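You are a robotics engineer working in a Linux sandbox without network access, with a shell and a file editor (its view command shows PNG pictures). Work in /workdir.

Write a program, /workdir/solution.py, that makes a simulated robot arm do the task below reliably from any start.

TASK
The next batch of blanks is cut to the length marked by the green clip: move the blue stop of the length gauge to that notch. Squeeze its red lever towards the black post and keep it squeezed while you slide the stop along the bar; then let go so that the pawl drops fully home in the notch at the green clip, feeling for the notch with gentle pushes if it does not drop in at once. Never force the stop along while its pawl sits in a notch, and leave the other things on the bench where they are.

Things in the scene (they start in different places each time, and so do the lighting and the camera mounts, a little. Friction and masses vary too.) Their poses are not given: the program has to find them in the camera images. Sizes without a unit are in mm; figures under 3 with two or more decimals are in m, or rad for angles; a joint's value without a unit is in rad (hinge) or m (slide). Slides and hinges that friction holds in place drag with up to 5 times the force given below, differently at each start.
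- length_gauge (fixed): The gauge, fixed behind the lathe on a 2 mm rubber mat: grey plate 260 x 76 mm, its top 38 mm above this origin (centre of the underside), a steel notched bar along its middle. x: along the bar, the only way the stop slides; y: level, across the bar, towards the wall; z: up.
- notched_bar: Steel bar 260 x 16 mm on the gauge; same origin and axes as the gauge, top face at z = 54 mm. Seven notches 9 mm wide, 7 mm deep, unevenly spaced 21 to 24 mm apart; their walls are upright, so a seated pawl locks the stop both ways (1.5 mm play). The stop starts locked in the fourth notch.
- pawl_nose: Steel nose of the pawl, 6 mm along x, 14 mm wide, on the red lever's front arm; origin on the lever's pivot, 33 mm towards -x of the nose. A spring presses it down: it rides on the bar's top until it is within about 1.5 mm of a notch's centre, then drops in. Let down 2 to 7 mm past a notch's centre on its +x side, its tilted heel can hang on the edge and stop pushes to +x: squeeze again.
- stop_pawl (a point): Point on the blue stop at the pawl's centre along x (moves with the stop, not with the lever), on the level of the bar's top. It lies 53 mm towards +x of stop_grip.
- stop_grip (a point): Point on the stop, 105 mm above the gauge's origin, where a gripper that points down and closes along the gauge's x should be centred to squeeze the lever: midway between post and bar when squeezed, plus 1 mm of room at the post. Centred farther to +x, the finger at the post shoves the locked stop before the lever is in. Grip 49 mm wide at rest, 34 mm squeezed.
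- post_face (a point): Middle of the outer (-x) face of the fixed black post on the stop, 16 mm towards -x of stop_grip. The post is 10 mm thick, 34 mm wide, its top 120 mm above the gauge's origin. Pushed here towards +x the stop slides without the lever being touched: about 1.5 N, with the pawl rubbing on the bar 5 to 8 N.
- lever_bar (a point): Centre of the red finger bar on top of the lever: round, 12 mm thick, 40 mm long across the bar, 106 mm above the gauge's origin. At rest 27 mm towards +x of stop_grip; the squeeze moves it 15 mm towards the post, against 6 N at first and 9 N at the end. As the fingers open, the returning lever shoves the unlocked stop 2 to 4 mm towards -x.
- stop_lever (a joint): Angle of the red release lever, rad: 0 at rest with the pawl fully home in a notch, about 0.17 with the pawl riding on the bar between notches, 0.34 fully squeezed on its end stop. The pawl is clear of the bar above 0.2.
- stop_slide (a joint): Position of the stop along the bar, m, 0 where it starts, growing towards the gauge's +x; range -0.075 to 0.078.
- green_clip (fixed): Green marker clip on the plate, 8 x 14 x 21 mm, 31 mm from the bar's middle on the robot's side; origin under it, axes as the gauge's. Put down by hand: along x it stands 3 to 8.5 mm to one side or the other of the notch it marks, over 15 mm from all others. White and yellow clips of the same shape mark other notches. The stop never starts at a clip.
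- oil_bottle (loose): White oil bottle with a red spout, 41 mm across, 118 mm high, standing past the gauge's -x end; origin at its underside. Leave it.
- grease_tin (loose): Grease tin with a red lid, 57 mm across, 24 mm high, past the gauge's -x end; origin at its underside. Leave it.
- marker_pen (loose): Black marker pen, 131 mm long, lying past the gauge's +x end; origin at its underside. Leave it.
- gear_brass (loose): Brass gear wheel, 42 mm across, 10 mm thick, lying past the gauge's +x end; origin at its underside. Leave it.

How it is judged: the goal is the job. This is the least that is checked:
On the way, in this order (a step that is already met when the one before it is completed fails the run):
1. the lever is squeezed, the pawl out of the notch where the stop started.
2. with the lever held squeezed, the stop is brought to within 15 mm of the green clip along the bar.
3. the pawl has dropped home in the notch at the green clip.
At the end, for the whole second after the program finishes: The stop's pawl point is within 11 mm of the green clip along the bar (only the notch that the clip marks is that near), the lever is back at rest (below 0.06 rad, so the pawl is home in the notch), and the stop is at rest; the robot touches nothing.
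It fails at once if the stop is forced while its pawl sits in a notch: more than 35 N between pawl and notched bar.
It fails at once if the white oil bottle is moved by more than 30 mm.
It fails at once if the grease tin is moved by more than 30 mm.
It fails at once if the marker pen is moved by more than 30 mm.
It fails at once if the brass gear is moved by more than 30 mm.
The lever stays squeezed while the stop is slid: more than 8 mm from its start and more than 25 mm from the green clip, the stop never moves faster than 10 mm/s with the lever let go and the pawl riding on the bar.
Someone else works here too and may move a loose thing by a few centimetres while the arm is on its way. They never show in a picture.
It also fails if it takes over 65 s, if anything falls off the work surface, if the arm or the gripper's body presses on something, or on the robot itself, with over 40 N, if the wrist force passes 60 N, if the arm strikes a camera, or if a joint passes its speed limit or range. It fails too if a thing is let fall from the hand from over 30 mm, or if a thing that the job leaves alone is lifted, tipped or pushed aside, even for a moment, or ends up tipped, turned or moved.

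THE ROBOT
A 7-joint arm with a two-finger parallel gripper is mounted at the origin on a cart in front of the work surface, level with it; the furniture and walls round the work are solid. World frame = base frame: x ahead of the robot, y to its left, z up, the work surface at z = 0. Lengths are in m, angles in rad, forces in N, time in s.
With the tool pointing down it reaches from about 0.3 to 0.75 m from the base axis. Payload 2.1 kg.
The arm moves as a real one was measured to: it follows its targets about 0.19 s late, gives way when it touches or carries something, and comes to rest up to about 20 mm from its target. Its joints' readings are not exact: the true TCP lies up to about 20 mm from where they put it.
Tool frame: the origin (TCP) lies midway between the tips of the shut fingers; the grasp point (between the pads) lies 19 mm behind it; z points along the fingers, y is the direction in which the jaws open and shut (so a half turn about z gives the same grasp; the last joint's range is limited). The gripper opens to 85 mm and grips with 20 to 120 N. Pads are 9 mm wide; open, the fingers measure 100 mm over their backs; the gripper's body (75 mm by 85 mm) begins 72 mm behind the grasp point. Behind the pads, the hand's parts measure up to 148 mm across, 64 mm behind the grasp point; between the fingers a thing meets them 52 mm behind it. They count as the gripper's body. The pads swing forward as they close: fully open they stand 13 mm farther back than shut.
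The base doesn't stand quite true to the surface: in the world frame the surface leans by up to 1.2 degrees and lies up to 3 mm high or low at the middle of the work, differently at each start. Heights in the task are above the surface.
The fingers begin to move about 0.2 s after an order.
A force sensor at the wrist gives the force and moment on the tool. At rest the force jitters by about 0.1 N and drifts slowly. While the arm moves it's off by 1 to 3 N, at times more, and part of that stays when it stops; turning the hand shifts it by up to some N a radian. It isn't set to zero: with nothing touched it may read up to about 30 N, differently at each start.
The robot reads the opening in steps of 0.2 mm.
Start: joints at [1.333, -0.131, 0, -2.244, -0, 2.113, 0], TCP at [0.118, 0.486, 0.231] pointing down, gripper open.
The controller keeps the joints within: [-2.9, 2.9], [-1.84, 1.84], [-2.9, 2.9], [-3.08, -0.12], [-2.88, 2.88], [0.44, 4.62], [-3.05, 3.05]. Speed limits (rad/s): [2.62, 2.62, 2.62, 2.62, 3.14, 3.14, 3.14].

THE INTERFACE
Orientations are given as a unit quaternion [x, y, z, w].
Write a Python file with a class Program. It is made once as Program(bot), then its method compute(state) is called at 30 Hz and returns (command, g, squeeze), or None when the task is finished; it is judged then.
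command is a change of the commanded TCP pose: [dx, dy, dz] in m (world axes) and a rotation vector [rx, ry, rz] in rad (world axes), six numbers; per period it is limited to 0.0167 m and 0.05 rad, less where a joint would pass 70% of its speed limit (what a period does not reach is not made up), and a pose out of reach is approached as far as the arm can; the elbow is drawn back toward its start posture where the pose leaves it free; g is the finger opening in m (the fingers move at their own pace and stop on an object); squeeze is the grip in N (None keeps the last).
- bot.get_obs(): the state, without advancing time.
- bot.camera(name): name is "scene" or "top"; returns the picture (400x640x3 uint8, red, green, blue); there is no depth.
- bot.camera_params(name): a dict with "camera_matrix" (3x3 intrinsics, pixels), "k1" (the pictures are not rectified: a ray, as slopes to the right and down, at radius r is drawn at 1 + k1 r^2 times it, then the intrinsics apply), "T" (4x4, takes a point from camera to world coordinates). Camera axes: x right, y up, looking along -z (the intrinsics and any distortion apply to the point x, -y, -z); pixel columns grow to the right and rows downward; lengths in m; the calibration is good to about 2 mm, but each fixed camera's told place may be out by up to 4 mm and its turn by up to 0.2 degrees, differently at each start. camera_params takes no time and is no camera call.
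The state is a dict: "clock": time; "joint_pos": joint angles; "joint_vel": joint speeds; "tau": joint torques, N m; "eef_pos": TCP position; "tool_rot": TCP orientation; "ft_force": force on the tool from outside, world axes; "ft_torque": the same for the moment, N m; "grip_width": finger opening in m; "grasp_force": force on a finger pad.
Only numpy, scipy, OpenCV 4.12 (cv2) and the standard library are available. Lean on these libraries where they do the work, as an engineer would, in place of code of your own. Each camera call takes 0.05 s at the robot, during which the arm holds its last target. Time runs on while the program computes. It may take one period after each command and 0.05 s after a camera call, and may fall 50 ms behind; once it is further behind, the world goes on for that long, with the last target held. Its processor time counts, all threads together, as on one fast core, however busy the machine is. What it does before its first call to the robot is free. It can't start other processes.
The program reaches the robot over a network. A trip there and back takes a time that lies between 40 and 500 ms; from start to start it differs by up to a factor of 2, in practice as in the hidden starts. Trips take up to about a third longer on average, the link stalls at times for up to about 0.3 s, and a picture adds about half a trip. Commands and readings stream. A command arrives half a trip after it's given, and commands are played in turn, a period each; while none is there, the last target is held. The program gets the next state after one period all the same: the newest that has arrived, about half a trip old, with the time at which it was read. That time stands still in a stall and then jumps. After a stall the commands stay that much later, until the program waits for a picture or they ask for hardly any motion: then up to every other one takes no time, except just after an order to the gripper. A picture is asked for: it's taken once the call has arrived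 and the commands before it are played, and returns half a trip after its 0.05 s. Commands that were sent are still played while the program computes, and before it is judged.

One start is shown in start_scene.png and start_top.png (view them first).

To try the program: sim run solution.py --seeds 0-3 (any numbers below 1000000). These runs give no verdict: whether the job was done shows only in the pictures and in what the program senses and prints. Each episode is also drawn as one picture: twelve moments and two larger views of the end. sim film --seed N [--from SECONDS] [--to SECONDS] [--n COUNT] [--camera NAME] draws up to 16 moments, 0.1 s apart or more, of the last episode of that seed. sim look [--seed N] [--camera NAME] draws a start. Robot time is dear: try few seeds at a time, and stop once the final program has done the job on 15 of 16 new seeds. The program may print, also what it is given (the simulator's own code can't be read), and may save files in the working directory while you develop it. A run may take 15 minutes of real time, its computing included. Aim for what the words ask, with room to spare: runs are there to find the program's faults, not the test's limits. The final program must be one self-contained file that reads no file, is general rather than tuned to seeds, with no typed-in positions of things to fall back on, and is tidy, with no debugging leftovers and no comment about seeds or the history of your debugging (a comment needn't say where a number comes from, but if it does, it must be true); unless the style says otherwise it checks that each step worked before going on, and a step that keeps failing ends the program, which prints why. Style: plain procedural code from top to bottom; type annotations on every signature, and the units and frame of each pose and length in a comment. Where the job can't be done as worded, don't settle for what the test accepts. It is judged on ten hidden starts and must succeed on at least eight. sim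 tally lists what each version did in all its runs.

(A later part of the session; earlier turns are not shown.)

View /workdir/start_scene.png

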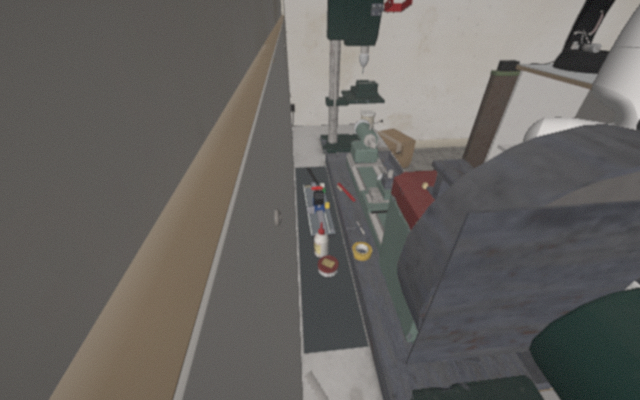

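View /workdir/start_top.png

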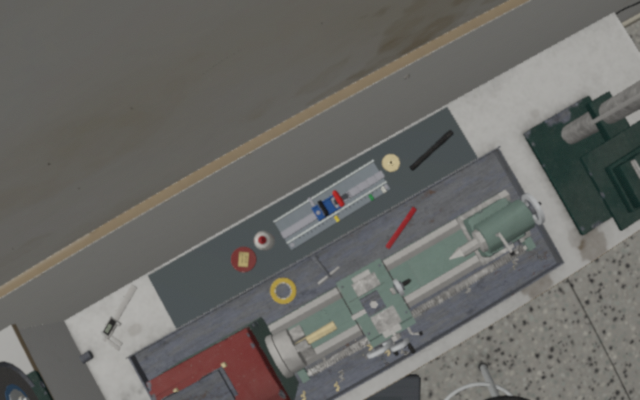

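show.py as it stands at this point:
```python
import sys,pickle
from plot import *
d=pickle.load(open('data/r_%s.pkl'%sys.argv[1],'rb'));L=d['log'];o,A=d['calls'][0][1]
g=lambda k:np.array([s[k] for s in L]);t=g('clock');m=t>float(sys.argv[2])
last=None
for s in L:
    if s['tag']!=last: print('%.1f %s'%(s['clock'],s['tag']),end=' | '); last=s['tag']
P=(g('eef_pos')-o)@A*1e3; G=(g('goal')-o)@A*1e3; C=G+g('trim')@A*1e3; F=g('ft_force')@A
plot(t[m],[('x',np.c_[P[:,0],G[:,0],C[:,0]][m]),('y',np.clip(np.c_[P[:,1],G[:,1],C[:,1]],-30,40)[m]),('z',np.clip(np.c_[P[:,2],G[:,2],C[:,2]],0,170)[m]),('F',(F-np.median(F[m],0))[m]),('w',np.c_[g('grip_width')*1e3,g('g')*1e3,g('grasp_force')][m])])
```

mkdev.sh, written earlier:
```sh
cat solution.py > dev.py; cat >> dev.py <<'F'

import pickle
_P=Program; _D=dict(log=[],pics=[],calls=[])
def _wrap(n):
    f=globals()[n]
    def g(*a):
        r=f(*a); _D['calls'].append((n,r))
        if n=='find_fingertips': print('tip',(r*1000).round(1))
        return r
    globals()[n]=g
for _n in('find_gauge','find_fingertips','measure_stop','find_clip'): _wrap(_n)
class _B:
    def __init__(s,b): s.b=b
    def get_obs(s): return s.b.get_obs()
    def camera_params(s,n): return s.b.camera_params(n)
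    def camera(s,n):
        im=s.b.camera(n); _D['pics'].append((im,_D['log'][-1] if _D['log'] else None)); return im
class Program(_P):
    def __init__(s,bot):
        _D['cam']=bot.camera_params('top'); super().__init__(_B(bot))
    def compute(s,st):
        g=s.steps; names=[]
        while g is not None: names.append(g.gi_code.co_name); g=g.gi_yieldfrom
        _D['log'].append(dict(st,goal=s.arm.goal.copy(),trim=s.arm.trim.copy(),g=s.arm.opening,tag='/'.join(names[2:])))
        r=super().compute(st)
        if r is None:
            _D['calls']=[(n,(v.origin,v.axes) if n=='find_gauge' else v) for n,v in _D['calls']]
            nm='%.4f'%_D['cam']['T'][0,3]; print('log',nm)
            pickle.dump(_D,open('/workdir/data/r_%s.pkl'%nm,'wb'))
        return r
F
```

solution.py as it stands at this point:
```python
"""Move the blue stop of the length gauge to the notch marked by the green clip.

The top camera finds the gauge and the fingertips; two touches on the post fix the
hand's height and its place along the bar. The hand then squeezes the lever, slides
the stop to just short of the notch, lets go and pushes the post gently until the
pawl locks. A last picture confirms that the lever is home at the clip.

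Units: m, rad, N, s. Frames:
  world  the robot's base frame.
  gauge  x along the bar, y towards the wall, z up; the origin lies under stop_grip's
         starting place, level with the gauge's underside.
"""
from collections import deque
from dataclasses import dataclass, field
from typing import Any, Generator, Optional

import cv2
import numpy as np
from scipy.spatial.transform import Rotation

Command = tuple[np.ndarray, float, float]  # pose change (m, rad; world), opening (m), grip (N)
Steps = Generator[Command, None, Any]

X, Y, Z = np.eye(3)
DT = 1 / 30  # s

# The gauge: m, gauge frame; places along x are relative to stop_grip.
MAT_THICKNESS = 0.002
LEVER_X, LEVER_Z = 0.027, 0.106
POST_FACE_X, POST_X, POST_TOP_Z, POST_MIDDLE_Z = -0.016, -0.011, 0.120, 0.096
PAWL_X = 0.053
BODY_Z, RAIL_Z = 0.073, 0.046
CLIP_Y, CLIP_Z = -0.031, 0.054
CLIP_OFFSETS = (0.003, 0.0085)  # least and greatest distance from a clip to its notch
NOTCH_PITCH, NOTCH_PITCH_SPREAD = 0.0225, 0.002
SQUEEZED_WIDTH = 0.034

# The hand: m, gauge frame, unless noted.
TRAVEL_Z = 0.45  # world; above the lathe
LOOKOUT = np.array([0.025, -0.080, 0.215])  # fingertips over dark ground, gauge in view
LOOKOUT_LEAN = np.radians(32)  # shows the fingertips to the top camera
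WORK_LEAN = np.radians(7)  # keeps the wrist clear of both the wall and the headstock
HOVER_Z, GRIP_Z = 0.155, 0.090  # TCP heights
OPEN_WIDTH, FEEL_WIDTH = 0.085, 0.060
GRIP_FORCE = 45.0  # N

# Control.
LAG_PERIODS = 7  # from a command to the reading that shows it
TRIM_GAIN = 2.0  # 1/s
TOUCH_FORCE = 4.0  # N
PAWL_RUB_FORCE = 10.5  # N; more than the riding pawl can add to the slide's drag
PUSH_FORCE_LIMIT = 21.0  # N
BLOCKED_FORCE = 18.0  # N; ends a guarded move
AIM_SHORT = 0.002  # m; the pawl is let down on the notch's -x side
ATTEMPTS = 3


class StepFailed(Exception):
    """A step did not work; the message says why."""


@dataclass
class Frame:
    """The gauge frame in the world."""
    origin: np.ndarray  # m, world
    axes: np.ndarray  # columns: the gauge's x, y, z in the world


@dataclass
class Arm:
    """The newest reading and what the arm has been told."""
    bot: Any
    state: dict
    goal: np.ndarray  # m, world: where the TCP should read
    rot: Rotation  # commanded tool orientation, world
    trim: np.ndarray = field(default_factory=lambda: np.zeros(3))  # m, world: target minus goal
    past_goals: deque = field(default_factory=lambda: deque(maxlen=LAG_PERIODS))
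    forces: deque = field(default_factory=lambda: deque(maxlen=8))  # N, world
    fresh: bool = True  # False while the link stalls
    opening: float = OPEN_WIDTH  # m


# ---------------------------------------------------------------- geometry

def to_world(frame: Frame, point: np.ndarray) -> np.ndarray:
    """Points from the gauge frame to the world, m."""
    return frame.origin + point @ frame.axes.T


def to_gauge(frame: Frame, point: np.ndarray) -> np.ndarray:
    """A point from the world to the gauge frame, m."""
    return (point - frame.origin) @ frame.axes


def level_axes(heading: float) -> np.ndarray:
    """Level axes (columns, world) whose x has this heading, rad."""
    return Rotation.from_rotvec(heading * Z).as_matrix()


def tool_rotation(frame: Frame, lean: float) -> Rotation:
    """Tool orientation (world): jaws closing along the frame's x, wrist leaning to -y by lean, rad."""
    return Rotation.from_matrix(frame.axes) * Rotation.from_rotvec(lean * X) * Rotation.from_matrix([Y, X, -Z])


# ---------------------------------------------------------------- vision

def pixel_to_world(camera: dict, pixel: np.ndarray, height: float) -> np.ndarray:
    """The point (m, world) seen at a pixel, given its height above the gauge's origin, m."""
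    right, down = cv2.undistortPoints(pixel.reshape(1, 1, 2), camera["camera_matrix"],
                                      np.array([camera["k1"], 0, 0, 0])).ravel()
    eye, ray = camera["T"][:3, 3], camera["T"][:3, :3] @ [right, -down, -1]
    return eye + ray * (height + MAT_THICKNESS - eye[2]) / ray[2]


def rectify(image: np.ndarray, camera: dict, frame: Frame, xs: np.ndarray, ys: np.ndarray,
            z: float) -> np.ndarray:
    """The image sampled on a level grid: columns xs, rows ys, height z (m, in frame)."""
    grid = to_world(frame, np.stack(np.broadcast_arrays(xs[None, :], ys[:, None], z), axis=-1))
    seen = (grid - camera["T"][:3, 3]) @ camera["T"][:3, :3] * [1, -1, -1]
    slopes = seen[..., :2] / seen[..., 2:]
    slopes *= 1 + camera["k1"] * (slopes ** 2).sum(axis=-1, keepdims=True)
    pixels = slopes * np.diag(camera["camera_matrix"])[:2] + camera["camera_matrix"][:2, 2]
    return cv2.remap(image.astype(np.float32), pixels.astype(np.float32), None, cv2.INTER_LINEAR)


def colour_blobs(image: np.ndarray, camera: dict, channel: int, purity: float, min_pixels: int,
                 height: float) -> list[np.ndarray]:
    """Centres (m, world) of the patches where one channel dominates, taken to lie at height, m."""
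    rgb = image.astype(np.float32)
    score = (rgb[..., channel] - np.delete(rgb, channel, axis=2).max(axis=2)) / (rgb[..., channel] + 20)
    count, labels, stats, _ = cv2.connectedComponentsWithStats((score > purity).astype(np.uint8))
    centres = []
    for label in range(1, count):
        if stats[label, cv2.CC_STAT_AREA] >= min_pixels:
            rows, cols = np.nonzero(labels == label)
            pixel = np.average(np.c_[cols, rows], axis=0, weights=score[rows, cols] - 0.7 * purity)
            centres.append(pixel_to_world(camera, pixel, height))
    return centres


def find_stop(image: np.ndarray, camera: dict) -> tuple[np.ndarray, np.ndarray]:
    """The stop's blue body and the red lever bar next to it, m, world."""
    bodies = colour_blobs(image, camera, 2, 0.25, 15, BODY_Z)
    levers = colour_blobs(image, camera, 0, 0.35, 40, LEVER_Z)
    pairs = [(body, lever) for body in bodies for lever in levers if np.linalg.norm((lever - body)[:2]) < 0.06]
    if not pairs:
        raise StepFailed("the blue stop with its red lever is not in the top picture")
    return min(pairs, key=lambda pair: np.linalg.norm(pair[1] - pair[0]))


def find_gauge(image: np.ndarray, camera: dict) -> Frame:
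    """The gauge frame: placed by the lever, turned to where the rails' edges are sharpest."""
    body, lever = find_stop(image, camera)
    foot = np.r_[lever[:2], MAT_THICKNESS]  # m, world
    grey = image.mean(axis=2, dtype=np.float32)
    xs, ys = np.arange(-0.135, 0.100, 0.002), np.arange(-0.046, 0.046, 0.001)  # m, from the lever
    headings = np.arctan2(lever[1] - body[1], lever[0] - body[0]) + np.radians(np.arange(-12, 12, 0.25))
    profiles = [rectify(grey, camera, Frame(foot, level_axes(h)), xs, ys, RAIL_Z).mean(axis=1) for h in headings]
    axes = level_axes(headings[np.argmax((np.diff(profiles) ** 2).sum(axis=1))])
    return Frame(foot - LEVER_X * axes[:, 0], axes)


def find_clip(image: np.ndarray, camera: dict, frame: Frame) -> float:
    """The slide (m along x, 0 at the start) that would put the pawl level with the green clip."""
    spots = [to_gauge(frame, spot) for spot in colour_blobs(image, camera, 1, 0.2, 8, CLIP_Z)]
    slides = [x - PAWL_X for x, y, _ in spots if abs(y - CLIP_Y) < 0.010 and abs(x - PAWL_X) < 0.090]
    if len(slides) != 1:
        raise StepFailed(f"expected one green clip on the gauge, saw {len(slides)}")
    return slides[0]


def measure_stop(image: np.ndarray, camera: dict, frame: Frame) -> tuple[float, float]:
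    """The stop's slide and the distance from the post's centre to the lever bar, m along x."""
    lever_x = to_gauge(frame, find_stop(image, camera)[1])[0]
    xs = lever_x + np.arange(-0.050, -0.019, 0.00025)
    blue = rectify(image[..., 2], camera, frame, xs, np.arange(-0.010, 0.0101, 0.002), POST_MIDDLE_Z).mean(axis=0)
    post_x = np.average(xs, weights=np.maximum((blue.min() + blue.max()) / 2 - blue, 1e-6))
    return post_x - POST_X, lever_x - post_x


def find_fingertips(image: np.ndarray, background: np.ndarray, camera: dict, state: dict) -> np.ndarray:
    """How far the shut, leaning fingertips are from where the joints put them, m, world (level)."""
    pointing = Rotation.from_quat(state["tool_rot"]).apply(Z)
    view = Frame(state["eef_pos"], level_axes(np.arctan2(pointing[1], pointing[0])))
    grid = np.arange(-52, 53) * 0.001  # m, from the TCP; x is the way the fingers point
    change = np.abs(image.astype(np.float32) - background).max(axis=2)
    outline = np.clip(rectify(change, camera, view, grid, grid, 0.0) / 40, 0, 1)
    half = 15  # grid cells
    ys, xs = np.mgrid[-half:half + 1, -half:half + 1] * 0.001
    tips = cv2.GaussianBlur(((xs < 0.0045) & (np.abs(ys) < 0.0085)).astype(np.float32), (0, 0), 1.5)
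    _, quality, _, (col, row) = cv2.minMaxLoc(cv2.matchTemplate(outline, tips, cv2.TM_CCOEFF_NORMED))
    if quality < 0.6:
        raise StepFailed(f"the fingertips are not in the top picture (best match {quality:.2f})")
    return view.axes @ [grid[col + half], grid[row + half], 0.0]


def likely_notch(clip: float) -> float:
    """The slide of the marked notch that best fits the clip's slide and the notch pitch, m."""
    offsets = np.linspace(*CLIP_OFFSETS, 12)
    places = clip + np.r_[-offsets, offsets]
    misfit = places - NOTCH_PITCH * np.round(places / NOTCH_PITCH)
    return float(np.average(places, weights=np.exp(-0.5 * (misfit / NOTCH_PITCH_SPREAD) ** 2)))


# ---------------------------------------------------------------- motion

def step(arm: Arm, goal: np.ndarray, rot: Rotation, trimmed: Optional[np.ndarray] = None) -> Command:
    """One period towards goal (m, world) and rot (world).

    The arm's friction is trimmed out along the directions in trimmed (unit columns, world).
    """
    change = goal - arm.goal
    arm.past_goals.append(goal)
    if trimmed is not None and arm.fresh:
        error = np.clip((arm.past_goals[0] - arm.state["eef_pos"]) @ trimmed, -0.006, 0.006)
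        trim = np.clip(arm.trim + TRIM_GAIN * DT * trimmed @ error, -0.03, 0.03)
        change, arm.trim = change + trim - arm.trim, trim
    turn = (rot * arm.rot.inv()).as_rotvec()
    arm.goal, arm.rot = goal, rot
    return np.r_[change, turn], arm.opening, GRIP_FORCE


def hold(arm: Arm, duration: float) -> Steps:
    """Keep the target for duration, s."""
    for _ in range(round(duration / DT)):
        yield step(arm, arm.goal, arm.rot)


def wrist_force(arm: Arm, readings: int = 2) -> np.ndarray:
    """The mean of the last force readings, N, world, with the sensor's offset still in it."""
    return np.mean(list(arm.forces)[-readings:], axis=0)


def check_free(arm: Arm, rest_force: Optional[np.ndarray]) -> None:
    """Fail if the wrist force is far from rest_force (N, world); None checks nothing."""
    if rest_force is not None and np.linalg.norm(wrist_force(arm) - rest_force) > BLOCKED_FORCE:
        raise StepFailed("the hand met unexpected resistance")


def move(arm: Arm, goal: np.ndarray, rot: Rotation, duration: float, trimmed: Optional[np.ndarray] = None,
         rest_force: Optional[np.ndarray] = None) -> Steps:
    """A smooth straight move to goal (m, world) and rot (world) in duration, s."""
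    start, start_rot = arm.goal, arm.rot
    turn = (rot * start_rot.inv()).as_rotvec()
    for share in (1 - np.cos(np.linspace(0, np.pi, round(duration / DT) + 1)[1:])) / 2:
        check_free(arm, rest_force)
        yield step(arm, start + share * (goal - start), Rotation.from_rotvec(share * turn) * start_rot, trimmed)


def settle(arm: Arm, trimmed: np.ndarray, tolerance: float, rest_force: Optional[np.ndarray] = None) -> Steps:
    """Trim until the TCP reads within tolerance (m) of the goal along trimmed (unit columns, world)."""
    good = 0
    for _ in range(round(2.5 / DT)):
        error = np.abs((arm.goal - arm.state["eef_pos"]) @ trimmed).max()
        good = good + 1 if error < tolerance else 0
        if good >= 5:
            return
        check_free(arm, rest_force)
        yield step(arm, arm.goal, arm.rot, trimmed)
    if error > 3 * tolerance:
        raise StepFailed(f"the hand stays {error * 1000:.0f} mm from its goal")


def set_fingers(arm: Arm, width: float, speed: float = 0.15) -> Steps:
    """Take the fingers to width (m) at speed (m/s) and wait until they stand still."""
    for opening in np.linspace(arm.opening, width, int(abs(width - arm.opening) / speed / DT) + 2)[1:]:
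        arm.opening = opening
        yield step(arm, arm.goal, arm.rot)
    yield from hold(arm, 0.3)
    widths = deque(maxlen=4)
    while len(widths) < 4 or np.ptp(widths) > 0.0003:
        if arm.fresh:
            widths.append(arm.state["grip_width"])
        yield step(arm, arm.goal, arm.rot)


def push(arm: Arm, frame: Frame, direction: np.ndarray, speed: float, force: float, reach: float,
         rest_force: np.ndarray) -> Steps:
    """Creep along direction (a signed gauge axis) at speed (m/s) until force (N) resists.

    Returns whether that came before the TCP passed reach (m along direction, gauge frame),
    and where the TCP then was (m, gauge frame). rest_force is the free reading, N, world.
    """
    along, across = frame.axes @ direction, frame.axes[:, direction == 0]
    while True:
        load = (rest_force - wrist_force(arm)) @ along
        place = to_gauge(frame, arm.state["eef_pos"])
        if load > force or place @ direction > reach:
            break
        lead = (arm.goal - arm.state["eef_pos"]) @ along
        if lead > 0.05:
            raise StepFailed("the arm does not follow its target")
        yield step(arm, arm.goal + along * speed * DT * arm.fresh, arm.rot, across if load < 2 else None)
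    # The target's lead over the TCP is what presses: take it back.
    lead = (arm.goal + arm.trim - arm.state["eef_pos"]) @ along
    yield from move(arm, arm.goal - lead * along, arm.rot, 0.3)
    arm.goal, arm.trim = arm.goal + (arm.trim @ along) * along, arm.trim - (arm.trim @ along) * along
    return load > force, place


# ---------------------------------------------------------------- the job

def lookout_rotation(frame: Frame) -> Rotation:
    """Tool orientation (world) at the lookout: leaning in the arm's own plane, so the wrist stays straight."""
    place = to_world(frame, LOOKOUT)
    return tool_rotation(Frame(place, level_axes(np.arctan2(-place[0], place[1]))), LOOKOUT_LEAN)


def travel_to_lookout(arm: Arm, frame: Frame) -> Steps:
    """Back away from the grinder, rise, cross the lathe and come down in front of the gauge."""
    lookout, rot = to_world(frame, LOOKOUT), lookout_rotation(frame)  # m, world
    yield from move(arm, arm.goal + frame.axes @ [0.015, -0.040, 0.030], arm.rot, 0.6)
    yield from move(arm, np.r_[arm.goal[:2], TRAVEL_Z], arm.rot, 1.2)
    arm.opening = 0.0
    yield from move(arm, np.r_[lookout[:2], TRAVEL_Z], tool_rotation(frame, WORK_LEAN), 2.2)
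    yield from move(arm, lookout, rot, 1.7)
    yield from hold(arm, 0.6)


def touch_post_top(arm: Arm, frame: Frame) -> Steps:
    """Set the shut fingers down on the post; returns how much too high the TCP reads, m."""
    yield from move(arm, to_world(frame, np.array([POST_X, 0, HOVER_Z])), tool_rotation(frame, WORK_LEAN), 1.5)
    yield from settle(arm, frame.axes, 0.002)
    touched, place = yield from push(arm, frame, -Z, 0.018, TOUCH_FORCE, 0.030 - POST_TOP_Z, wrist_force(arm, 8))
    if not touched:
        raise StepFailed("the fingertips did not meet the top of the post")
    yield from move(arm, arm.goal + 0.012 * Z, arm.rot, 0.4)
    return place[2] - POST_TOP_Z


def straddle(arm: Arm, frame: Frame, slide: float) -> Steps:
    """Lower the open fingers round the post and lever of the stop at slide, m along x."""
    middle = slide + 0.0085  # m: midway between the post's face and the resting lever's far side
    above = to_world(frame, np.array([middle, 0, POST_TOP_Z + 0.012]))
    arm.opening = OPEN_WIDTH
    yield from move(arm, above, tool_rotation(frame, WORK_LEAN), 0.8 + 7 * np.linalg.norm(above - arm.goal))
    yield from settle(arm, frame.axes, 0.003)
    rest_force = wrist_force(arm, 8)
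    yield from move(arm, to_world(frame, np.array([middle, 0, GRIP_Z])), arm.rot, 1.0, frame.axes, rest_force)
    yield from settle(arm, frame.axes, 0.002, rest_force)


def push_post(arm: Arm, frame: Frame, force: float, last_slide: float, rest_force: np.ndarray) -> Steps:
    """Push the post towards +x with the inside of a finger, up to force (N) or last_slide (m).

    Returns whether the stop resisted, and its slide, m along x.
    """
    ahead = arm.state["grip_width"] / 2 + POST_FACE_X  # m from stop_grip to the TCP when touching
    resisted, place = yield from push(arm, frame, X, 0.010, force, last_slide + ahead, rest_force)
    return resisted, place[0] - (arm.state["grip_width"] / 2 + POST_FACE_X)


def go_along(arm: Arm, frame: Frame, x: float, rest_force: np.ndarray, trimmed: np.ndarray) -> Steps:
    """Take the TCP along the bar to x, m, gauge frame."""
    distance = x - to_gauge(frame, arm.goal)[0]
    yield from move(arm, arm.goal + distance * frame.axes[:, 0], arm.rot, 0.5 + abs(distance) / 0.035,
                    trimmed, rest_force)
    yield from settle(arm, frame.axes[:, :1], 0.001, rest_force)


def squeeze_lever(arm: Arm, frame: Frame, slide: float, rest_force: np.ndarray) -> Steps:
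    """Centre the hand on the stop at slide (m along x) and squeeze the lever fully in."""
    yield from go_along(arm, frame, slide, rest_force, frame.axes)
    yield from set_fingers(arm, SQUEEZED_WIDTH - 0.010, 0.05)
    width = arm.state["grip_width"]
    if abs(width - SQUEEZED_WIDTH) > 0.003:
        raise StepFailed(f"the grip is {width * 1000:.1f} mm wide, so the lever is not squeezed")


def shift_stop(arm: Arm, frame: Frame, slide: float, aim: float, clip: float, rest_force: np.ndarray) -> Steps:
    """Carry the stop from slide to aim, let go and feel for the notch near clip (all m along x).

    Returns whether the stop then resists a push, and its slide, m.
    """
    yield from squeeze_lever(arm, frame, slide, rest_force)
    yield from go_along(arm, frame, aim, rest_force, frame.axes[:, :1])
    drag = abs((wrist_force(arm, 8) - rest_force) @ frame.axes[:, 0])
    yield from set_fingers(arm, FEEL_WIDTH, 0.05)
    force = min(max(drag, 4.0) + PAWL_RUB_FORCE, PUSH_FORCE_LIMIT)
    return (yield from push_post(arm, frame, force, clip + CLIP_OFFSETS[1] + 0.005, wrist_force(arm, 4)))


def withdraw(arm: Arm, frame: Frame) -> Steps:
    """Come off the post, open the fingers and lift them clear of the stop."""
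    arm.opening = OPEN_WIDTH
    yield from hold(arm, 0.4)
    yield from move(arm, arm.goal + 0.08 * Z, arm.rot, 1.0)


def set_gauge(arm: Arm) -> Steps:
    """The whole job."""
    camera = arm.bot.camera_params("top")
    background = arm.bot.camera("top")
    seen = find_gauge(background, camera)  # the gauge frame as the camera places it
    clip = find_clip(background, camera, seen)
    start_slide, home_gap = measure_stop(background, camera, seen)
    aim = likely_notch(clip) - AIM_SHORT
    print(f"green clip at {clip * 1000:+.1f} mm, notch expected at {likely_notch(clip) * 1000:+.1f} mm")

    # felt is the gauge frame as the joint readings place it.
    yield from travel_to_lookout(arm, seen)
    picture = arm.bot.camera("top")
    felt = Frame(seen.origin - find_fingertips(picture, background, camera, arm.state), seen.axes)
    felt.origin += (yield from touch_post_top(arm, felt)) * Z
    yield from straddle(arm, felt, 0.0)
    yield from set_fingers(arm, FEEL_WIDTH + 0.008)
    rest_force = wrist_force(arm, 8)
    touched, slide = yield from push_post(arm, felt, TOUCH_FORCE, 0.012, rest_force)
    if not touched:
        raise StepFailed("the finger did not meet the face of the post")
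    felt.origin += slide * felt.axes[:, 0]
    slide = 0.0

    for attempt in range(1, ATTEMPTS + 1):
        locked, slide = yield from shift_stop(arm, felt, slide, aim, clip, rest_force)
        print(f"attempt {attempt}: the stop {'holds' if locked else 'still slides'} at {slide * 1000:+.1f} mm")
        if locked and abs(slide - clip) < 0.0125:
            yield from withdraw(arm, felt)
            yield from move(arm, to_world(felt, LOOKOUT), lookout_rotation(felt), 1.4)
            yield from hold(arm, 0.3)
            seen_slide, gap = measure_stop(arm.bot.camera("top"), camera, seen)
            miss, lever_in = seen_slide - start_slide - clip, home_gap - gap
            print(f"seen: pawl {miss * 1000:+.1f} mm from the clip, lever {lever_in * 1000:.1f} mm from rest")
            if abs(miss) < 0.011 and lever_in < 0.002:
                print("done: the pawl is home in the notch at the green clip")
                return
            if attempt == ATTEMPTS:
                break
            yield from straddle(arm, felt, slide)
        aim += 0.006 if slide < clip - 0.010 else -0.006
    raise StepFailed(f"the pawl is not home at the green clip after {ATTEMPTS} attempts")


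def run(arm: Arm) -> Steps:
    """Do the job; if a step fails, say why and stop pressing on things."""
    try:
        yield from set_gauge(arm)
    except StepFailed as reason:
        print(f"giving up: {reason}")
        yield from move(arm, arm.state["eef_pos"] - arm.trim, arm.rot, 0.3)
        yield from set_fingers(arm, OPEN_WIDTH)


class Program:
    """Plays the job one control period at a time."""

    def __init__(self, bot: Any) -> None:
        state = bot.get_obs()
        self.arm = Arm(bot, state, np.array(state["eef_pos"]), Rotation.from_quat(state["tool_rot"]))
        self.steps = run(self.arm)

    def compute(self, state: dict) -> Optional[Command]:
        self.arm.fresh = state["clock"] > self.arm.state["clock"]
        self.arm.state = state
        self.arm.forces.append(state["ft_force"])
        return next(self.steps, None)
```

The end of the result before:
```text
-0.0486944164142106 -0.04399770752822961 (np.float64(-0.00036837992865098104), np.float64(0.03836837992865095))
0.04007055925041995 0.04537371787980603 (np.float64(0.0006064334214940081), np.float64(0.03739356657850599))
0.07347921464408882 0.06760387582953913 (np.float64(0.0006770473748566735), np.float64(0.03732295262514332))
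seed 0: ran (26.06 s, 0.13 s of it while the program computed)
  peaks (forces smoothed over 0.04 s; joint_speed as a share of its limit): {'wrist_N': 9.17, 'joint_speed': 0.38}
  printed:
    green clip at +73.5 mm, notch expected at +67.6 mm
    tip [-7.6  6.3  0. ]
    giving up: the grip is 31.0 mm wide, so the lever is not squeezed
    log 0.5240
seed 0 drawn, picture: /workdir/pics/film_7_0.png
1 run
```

```bash
cd /workdir; python3 show.py 0.5240 7
```

View /workdir/v.png

```bash
cd /workdir; sim film --seed 0 --from 24.5 --to 24.7 --n 1; ls pics
```

```text
0.0  | 0.3 travel_to_lookout/move | 6.0 travel_to_lookout/hold | 6.7 touch_post_top/move | 8.2 touch_post_top/settle | 10.3 touch_post_top/push | 12.4 touch_post_top/push/move | 12.7 touch_post_top/move | 13.1 straddle/move | 14.0 straddle/settle | 14.2 straddle/move | 15.2 straddle/settle | 17.7 set_fingers | 17.9 set_fingers/hold | 18.2 set_fingers | 18.3 push_post/push | 20.6 push_post/push/move | 20.9 shift_stop/squeeze_lever/go_along/move | 21.9 shift_stop/squeeze_lever/go_along/settle | 22.2 shift_stop/squeeze_lever/set_fingers | 23.1 shift_stop/squeeze_lever/set_fingers/hold | 23.4 shift_stop/squeeze_lever/set_fingers | 23.6  | 24.3 hold | 24.6  |
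```

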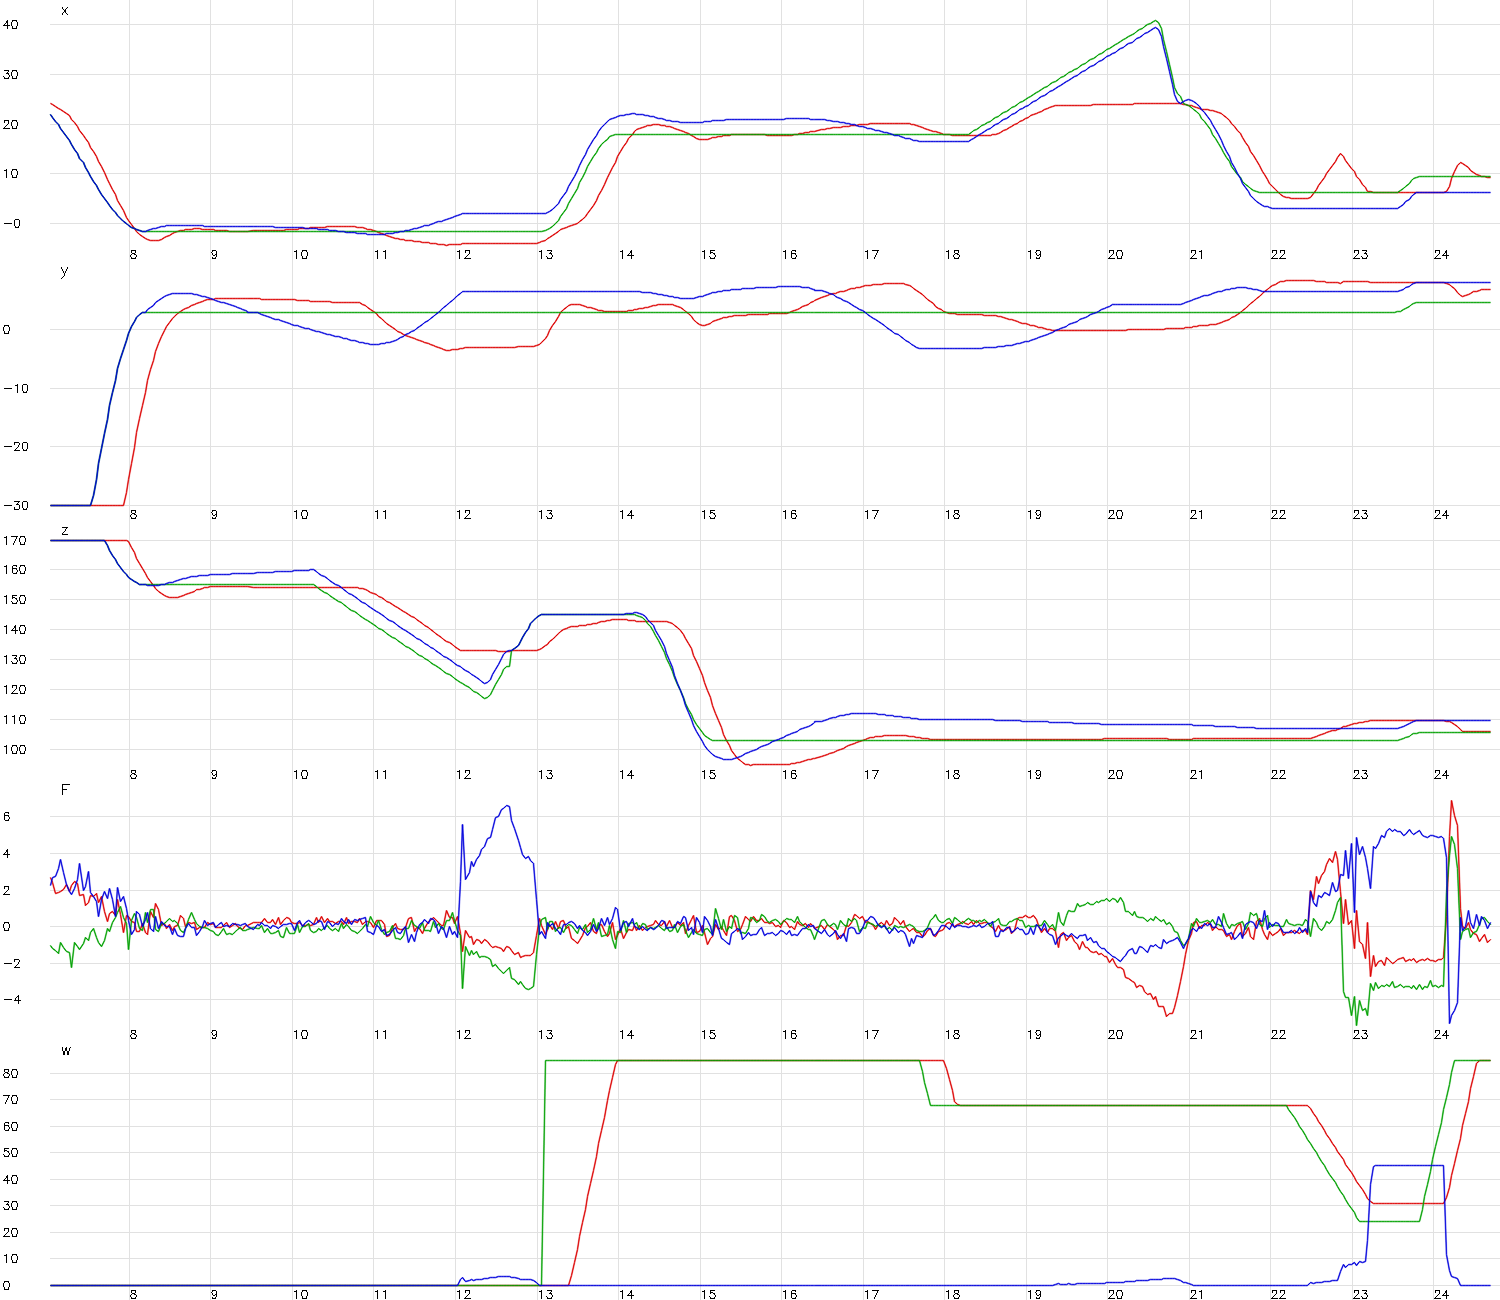

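```text
picture: /workdir/pics/part_1_0.png
film_6_0.png
film_6_1.png
film_7_0.png
look_1.png
part_0_0.png
part_1_0.png
```

View /workdir/pics/part_1_0.png

```bash
cd /workdir; python3 - <<'E'
s=open('solution.py').read()
a=s.index('# ---------------------------------------------------------------- motion'); b=s.index('class Program')
new='''# ---------------------------------------------------------------- motion

def step(arm: Arm, goal: np.ndarray, rot: Rotation, trimmed: Optional[np.ndarray] = None) -> Command:
    """One period towards goal (m, world) and rot (world).

    The arm's friction and sag are trimmed out along the gauge axes marked 1 in trimmed.
    """
    change = goal - arm.goal
    arm.past_goals.append(goal)
    if trimmed is not None and arm.fresh:
        error = (arm.past_goals[0] - arm.state["eef_pos"]) @ arm.axes * trimmed
        error = np.clip(error, -0.008, 0.008) * (np.abs(error) > TRIM_DEADBAND)
        trim = np.clip(arm.trim + TRIM_GAIN * DT * arm.axes @ error, -0.03, 0.03)
        change, arm.trim = change + trim - arm.trim, trim
    turn = (rot * arm.rot.inv()).as_rotvec()
    arm.goal, arm.rot = goal, rot
    return np.r_[change, turn], arm.opening, GRIP_FORCE


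def hold(arm: Arm, duration: float) -> Steps:
    """Keep the target for duration, s."""
    for _ in range(round(duration / DT)):
        yield step(arm, arm.goal, arm.rot)


def wrist_force(arm: Arm, readings: int = 3) -> np.ndarray:
    """The mean of the last force readings, N, gauge axes, with the sensor's offset still in it."""
    return np.mean(list(arm.forces)[-readings:], axis=0) @ arm.axes


def check_free(arm: Arm, rest_force: Optional[np.ndarray]) -> None:
    """Fail if the wrist force is far from rest_force (N, gauge axes); None checks nothing."""
    if rest_force is not None and np.linalg.norm(wrist_force(arm) - rest_force) > BLOCKED_FORCE:
        raise StepFailed("the hand met unexpected resistance")


def move(arm: Arm, goal: np.ndarray, rot: Rotation, duration: float, trimmed: Optional[np.ndarray] = None,
         rest_force: Optional[np.ndarray] = None) -> Steps:
    """A smooth straight move to goal (m, world) and rot (world) in duration, s."""
    start, start_rot = arm.goal, arm.rot
    turn = (rot * start_rot.inv()).as_rotvec()
    for share in (1 - np.cos(np.linspace(0, np.pi, round(duration / DT) + 1)[1:])) / 2:
        check_free(arm, rest_force)
        yield step(arm, start + share * (goal - start), Rotation.from_rotvec(share * turn) * start_rot, trimmed)


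def settle(arm: Arm, rest_force: Optional[np.ndarray] = None) -> Steps:
    """Trim until the TCP rests at the goal."""
    yield from hold(arm, LAG_PERIODS * DT)
    good = 0
    for _ in range(round(2.5 / DT)):
        error = np.abs((arm.goal - arm.state["eef_pos"]) @ arm.axes)
        good = good + 1 if (error < TRIM_DEADBAND + 0.001).all() else 0
        if good >= 5:
            return
        check_free(arm, rest_force)
        yield step(arm, arm.goal, arm.rot, X + Y + Z)
    if error.max() > 0.008:
        raise StepFailed(f"the hand stays {error.max() * 1000:.0f} mm from its goal")


def relax(arm: Arm, direction: np.ndarray) -> Steps:
    """Stop pressing along direction (a gauge axis) by taking back the target's lead over the TCP."""
    along = arm.axes @ direction
    trim = (arm.trim @ along) * along
    arm.goal, arm.trim = arm.goal + trim, arm.trim - trim
    lead = (arm.goal - arm.state["eef_pos"]) @ along
    yield from move(arm, arm.goal - lead * along, arm.rot, 0.2 + 6 * abs(lead))


def set_fingers(arm: Arm, width: float, speed: float = 0.15) -> Steps:
    """Take the fingers to width (m) at speed (m/s) and wait until they stand still."""
    for opening in np.linspace(arm.opening, width, int(abs(width - arm.opening) / speed / DT) + 2)[1:]:
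        arm.opening = opening
        yield step(arm, arm.goal, arm.rot)
    yield from hold(arm, 0.3)
    widths = deque(maxlen=4)
    while len(widths) < 4 or np.ptp(widths) > 0.0003:
        if arm.fresh:
            widths.append(arm.state["grip_width"])
        yield step(arm, arm.goal, arm.rot)


def push(arm: Arm, frame: Frame, direction: np.ndarray, force: float, reach: float) -> Steps:
    """From free space, creep along direction (a signed gauge axis) until force (N) resists.

    Returns whether that came before the TCP passed reach (m along direction, gauge frame),
    and where the TCP then was (m, gauge frame).
    """
    along, rest_force = arm.axes @ direction, wrist_force(arm, 5)
    while True:
        load = (rest_force - wrist_force(arm)) @ direction
        place = to_gauge(frame, arm.state["eef_pos"])
        if load > force or place @ direction > reach:
            break
        if (arm.goal - arm.state["eef_pos"]) @ along > MAX_LEAD:
            raise StepFailed("the arm does not follow its target")
        yield step(arm, arm.goal + along * PUSH_SPEED * DT * arm.fresh, arm.rot, 1 - np.abs(direction))
    yield from relax(arm, direction)
    return load > force, place


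# ---------------------------------------------------------------- the job

def lookout_rotation(frame: Frame) -> Rotation:
    """Tool orientation (world) at the lookout: leaning in the arm's own plane, so the wrist stays straight."""
    place = to_world(frame, LOOKOUT)
    return tool_rotation(level_axes(np.arctan2(-place[0], place[1])), LOOKOUT_LEAN)


def travel_to_lookout(arm: Arm, frame: Frame) -> Steps:
    """Back away from the grinder, rise, cross the lathe and come down in front of the gauge."""
    lookout = to_world(frame, LOOKOUT)  # m, world
    yield from move(arm, arm.goal + arm.axes @ [0.015, -0.040, 0.030], arm.rot, 0.6)
    yield from move(arm, np.r_[arm.goal[:2], TRAVEL_Z], arm.rot, 1.2)
    arm.opening = 0.0
    yield from move(arm, np.r_[lookout[:2], TRAVEL_Z], tool_rotation(arm.axes, WORK_LEAN), 2.2)
    yield from move(arm, lookout, lookout_rotation(frame), 1.7)
    yield from hold(arm, 0.6)


def touch_post_top(arm: Arm, frame: Frame) -> Steps:
    """Set the shut fingers down on the post; returns how much too high the TCP reads, m."""
    yield from move(arm, to_world(frame, np.array([POST_X, 0, HOVER_Z])), tool_rotation(arm.axes, WORK_LEAN), 1.5)
    yield from settle(arm)
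    touched, place = yield from push(arm, frame, -Z, TOUCH_FORCE, 0.030 - POST_TOP_Z)
    if not touched:
        raise StepFailed("the fingertips did not meet the top of the post")
    yield from move(arm, arm.goal + 0.012 * Z, arm.rot, 0.4)
    return place[2] - POST_TOP_Z


def straddle(arm: Arm, frame: Frame, slide: float) -> Steps:
    """Lower the open fingers round the post and lever of the stop at slide, m along x."""
    middle = slide + 0.0085  # m: midway between the post's face and the resting lever's far side
    above = to_world(frame, np.array([middle, 0, POST_TOP_Z + 0.012]))
    arm.opening = OPEN_WIDTH
    yield from move(arm, above, tool_rotation(arm.axes, WORK_LEAN), 0.7 + 6 * np.linalg.norm(above - arm.goal))
    yield from settle(arm)
    rest_force = wrist_force(arm, 5)
    yield from move(arm, to_world(frame, np.array([middle, 0, GRIP_Z])), arm.rot, 1.0, X + Y, rest_force)
    yield from settle(arm, rest_force)


def push_post(arm: Arm, frame: Frame, force: float, last_slide: float) -> Steps:
    """Push the post towards +x with the inside of a finger, up to force (N) or last_slide (m).

    Returns whether the stop resisted, and its slide, m along x.
    """
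    ahead = arm.state["grip_width"] / 2 + POST_FACE_X  # m from stop_grip to the TCP when touching
    resisted, place = yield from push(arm, frame, X, force, last_slide + ahead)
    return resisted, place[0] - ahead


def squeeze_lever(arm: Arm, frame: Frame, slide: float) -> Steps:
    """Centre the hand on the stop at slide (m along x) and squeeze the lever fully in.

    Returns the wrist force just before the fingers met it, N, gauge axes.
    """
    yield from move(arm, arm.goal + (slide - to_gauge(frame, arm.goal)[0]) * arm.axes[:, 0], arm.rot, 0.7)
    yield from hold(arm, 0.2)
    rest_force = wrist_force(arm, 5)
    yield from set_fingers(arm, SQUEEZED_WIDTHS[0] - 0.004, 0.05)
    width = arm.state["grip_width"]
    if not SQUEEZED_WIDTHS[0] < width < SQUEEZED_WIDTHS[1]:
        raise StepFailed(f"the grip is {width * 1000:.1f} mm wide, so the lever is not squeezed")
    return rest_force


def carry_stop(arm: Arm, frame: Frame, aim: float, rest_force: np.ndarray) -> Steps:
    """Slide the squeezed stop to aim (m along x), slowing so as not to overshoot.

    Returns the drag on the way, N. rest_force is the free wrist reading, N, gauge axes.
    """
    sense = np.sign(aim - to_gauge(frame, arm.state["eef_pos"])[0])
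    drags = deque([0.0], maxlen=20)  # N
    while (left := sense * (aim - to_gauge(frame, arm.state["eef_pos"])[0])) > 0.0015:
        check_free(arm, rest_force)
        if arm.state["grip_width"] < SQUEEZED_WIDTHS[0]:
            raise StepFailed("the fingers slipped off the lever")
        if abs((arm.goal - arm.state["eef_pos"]) @ arm.axes[:, 0]) > MAX_LEAD:
            raise StepFailed("the squeezed stop does not slide")
        drags.append(sense * (rest_force - wrist_force(arm))[0])
        speed = np.clip(CARRY_GAIN * left, *CARRY_SPEEDS)
        yield step(arm, arm.goal + sense * speed * DT * arm.fresh * arm.axes[:, 0], arm.rot)
    yield from hold(arm, 0.2)
    yield from relax(arm, X)
    return float(np.median(drags))


def shift_stop(arm: Arm, frame: Frame, slide: float, aim: float, clip: float) -> Steps:
    """Take the stop from slide to aim, let go and feel for the notch near clip (all m along x).

    Returns whether the stop then resists a push, and its slide, m.
    """
    rest_force = yield from squeeze_lever(arm, frame, slide)
    drag = yield from carry_stop(arm, frame, aim, rest_force)
    yield from set_fingers(arm, FEEL_WIDTH, 0.04)
    force = np.clip(drag + PAWL_RUB_FORCE, *PUSH_FORCES)
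    return (yield from push_post(arm, frame, force, clip + CLIP_OFFSETS[1] + 0.006))


def withdraw(arm: Arm, frame: Frame) -> Steps:
    """Open the fingers, lift them clear of the stop and go back to the lookout."""
    yield from set_fingers(arm, FEEL_WIDTH + 0.015)
    yield from move(arm, arm.goal + 0.08 * Z, arm.rot, 1.0)
    yield from move(arm, to_world(frame, LOOKOUT), lookout_rotation(frame), 1.4)
    yield from hold(arm, 0.3)


def set_gauge(arm: Arm) -> Steps:
    """The whole job."""
    camera = arm.bot.camera_params("top")
    background = arm.bot.camera("top")
    seen = find_gauge(background, camera)  # the gauge frame as the camera places it
    arm.axes = seen.axes
    clip = find_clip(background, camera, seen)
    start_slide, home_gap = measure_stop(background, camera, seen)
    notch = likely_notch(clip)
    print(f"green clip at {clip * 1000:+.1f} mm, notch expected at {notch * 1000:+.1f} mm")

    yield from travel_to_lookout(arm, seen)
    offset = find_fingertips(arm.bot.camera("top"), background, camera, arm.state)
    felt = Frame(seen.origin - offset, seen.axes)  # the gauge frame as the joint readings place it
    felt.origin += (yield from touch_post_top(arm, felt)) * Z
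    yield from straddle(arm, felt, 0.0)
    yield from set_fingers(arm, FEEL_WIDTH + 0.008)
    touched, slide = yield from push_post(arm, felt, TOUCH_FORCE, 0.015)
    if not touched:
        raise StepFailed("the finger did not meet the face of the post")
    felt.origin += slide * felt.axes[:, 0]

    slide, aim = 0.0, notch - AIM_SHORT
    for attempt in range(1, ATTEMPTS + 1):
        locked, slide = yield from shift_stop(arm, felt, slide, aim, clip)
        print(f"attempt {attempt}: the stop {'holds' if locked else 'still slides'} at {slide * 1000:+.1f} mm")
        if locked and abs(slide - clip) < 0.0125:
            yield from withdraw(arm, felt)
            seen_slide, gap = measure_stop(arm.bot.camera("top"), camera, seen)
            miss, lever_in = seen_slide - start_slide - clip, home_gap - gap
            print(f"seen: pawl {miss * 1000:+.1f} mm from the clip, lever {lever_in * 1000:.1f} mm from rest")
            if abs(miss) < 0.011 and lever_in < 0.002:
                print("done: the pawl is home in the notch at the green clip")
                return
            if attempt < ATTEMPTS:
                yield from straddle(arm, felt, slide)
        aim += 0.006 if slide < clip - 0.010 else -0.006
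    raise StepFailed(f"the pawl is not home at the green clip after {ATTEMPTS} attempts")


def run(arm: Arm) -> Steps:
    """Do the job; if a step fails, say why and stop pressing on things."""
    try:
        yield from set_gauge(arm)
    except StepFailed as reason:
        print(f"giving up: {reason}")
        yield from move(arm, arm.state["eef_pos"] - arm.trim, arm.rot, 0.5)
        yield from set_fingers(arm, OPEN_WIDTH)


'''
s=s[:a]+new+s[b:]
s=s.replace('''def tool_rotation(frame: Frame, lean: float) -> Rotation:
    """Tool orientation (world): jaws closing along the frame's x, wrist leaning to -y by lean, rad."""
    return Rotation.from_matrix(frame.axes) *''','''def tool_rotation(axes: np.ndarray, lean: float) -> Rotation:
    """Tool orientation (world): jaws closing along the axes' x, wrist leaning to their -y by lean, rad."""
    return Rotation.from_matrix(axes) *''')
s=s.replace("SQUEEZED_WIDTH = 0.034","SQUEEZED_WIDTHS = (0.028, 0.036)  # what the gripper may read with the lever fully in")
s=s.replace("0.155, 0.090","0.155, 0.087").replace("GRIP_FORCE = 45.0","GRIP_FORCE = 35.0")
a=s.index('LAG_PERIODS =');b=s.index('AIM_SHORT =')
s=s[:a]+'''LAG_PERIODS = 9  # from a command to the reading that shows it
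TRIM_GAIN = 1.6  # 1/s
TRIM_DEADBAND = np.array([0.001, 0.003, 0.002])  # m, gauge axes; keeps the trim from hunting
MAX_LEAD = 0.11  # m; the arm is soft, so pressing takes a target well ahead of the TCP
PUSH_SPEED = 0.015  # m/s
CARRY_GAIN, CARRY_SPEEDS = 1.1, (0.005, 0.035)  # 1/s; least and greatest, m/s
TOUCH_FORCE = 3.5  # N
PAWL_RUB_FORCE = 10.0  # N; more than the riding pawl adds to the slide's drag
PUSH_FORCES = (12.0, 20.0)  # N; least and greatest push that tests whether the stop is locked
BLOCKED_FORCE = 20.0  # N; ends a guarded move
'''+s[b:]
s=s.replace('''    trim: np.ndarray = field''','''    axes: np.ndarray = field(default_factory=lambda: np.eye(3))  # the gauge's axes in the world, once found
    trim: np.ndarray = field''')
open('solution.py','w').write(s)
E
sh mkdev.sh; sim run dev.py --seeds 0-1; python3 show.py 0.5240 7
```

View /workdir/v.png

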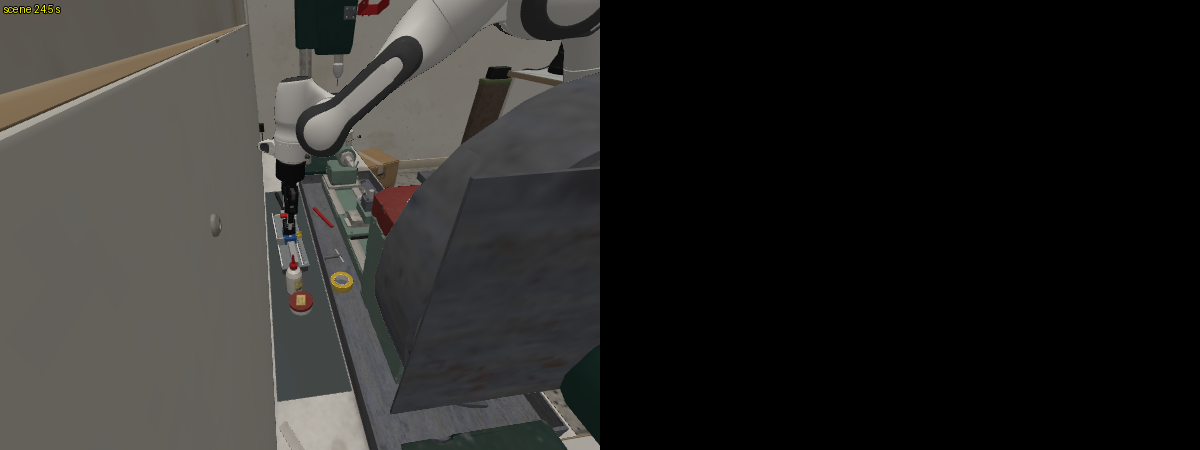

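```text
seed 0: ran (37.11 s, 0.12 s of it while the program computed)
  peaks (forces smoothed over 0.04 s; joint_speed as a share of its limit): {'wrist_N': 17.78, 'joint_speed': 0.38}
  printed:
    green clip at +73.5 mm, notch expected at +67.6 mm
    tip [-7.6  6.3  0. ]
    attempt 1: the stop holds at +69.7 mm
    seen: pawl -4.3 mm from the clip, lever 0.5 mm from rest
    done: the pawl is home in the notch at the green clip
    log 0.5240
seed 1: ran (32.87 s, 0.13 s of it while the program computed)
  peaks (forces smoothed over 0.04 s; joint_speed as a share of its limit): {'wrist_N': 18.5, 'joint_speed': 0.38}
  printed:
    green clip at -48.7 mm, notch expected at -44.0 mm
    tip [-1.   4.9  0. ]
    attempt 1: the stop holds at -41.7 mm
    seen: pawl +7.4 mm from the clip, lever 0.1 mm from rest
    done: the pawl is home in the notch at the green clip
    log 0.5489
seed 0 drawn, picture: /workdir/pics/film_9_0.png
seed 1 drawn, picture: /workdir/pics/film_9_1.png
2 run
0.0  | 0.3 travel_to_lookout/move | 6.0 travel_to_lookout/hold | 6.7 touch_post_top/move | 8.2 touch_post_top/settle/hold | 8.5 touch_post_top/settle | 9.1 touch_post_top/push | 11.3 touch_post_top/push/relax/move | 11.6 touch_post_top/move | 12.0 straddle/move | 12.8 straddle/settle/hold | 13.2 straddle/settle | 15.2 straddle/move | 16.2 straddle/settle/hold | 16.5 straddle/settle | 17.6 set_fingers | 17.8 set_fingers/hold | 18.1 set_fingers | 18.2 push_post/push | 19.3 push_post/push/relax/move | 19.6 shift_stop/squeeze_lever/move | 20.3 shift_stop/squeeze_lever/hold | 20.5 shift_stop/squeeze_lever/set_fingers | 21.4 shift_stop/squeeze_lever/set_fingers/hold | 21.7 shift_stop/squeeze_lever/set_fingers | 21.8 shift_stop/carry_stop | 25.1 shift_stop/carry_stop/hold | 25.4 shift_stop/carry_stop/relax/move | 25.6 shift_stop/set_fingers | 26.6 shift_stop/set_fingers/hold | 26.9 shift_stop/set_fingers | 26.9 shift_stop/push_post/push | 31.8 shift_stop/push_post/push/relax/move | 32.3 withdraw/set_fingers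 | 32.5 withdraw/set_fingers/hold | 32.8 withdraw/set_fingers | 32.9 withdraw/move | 35.3 withdraw/hold |
```

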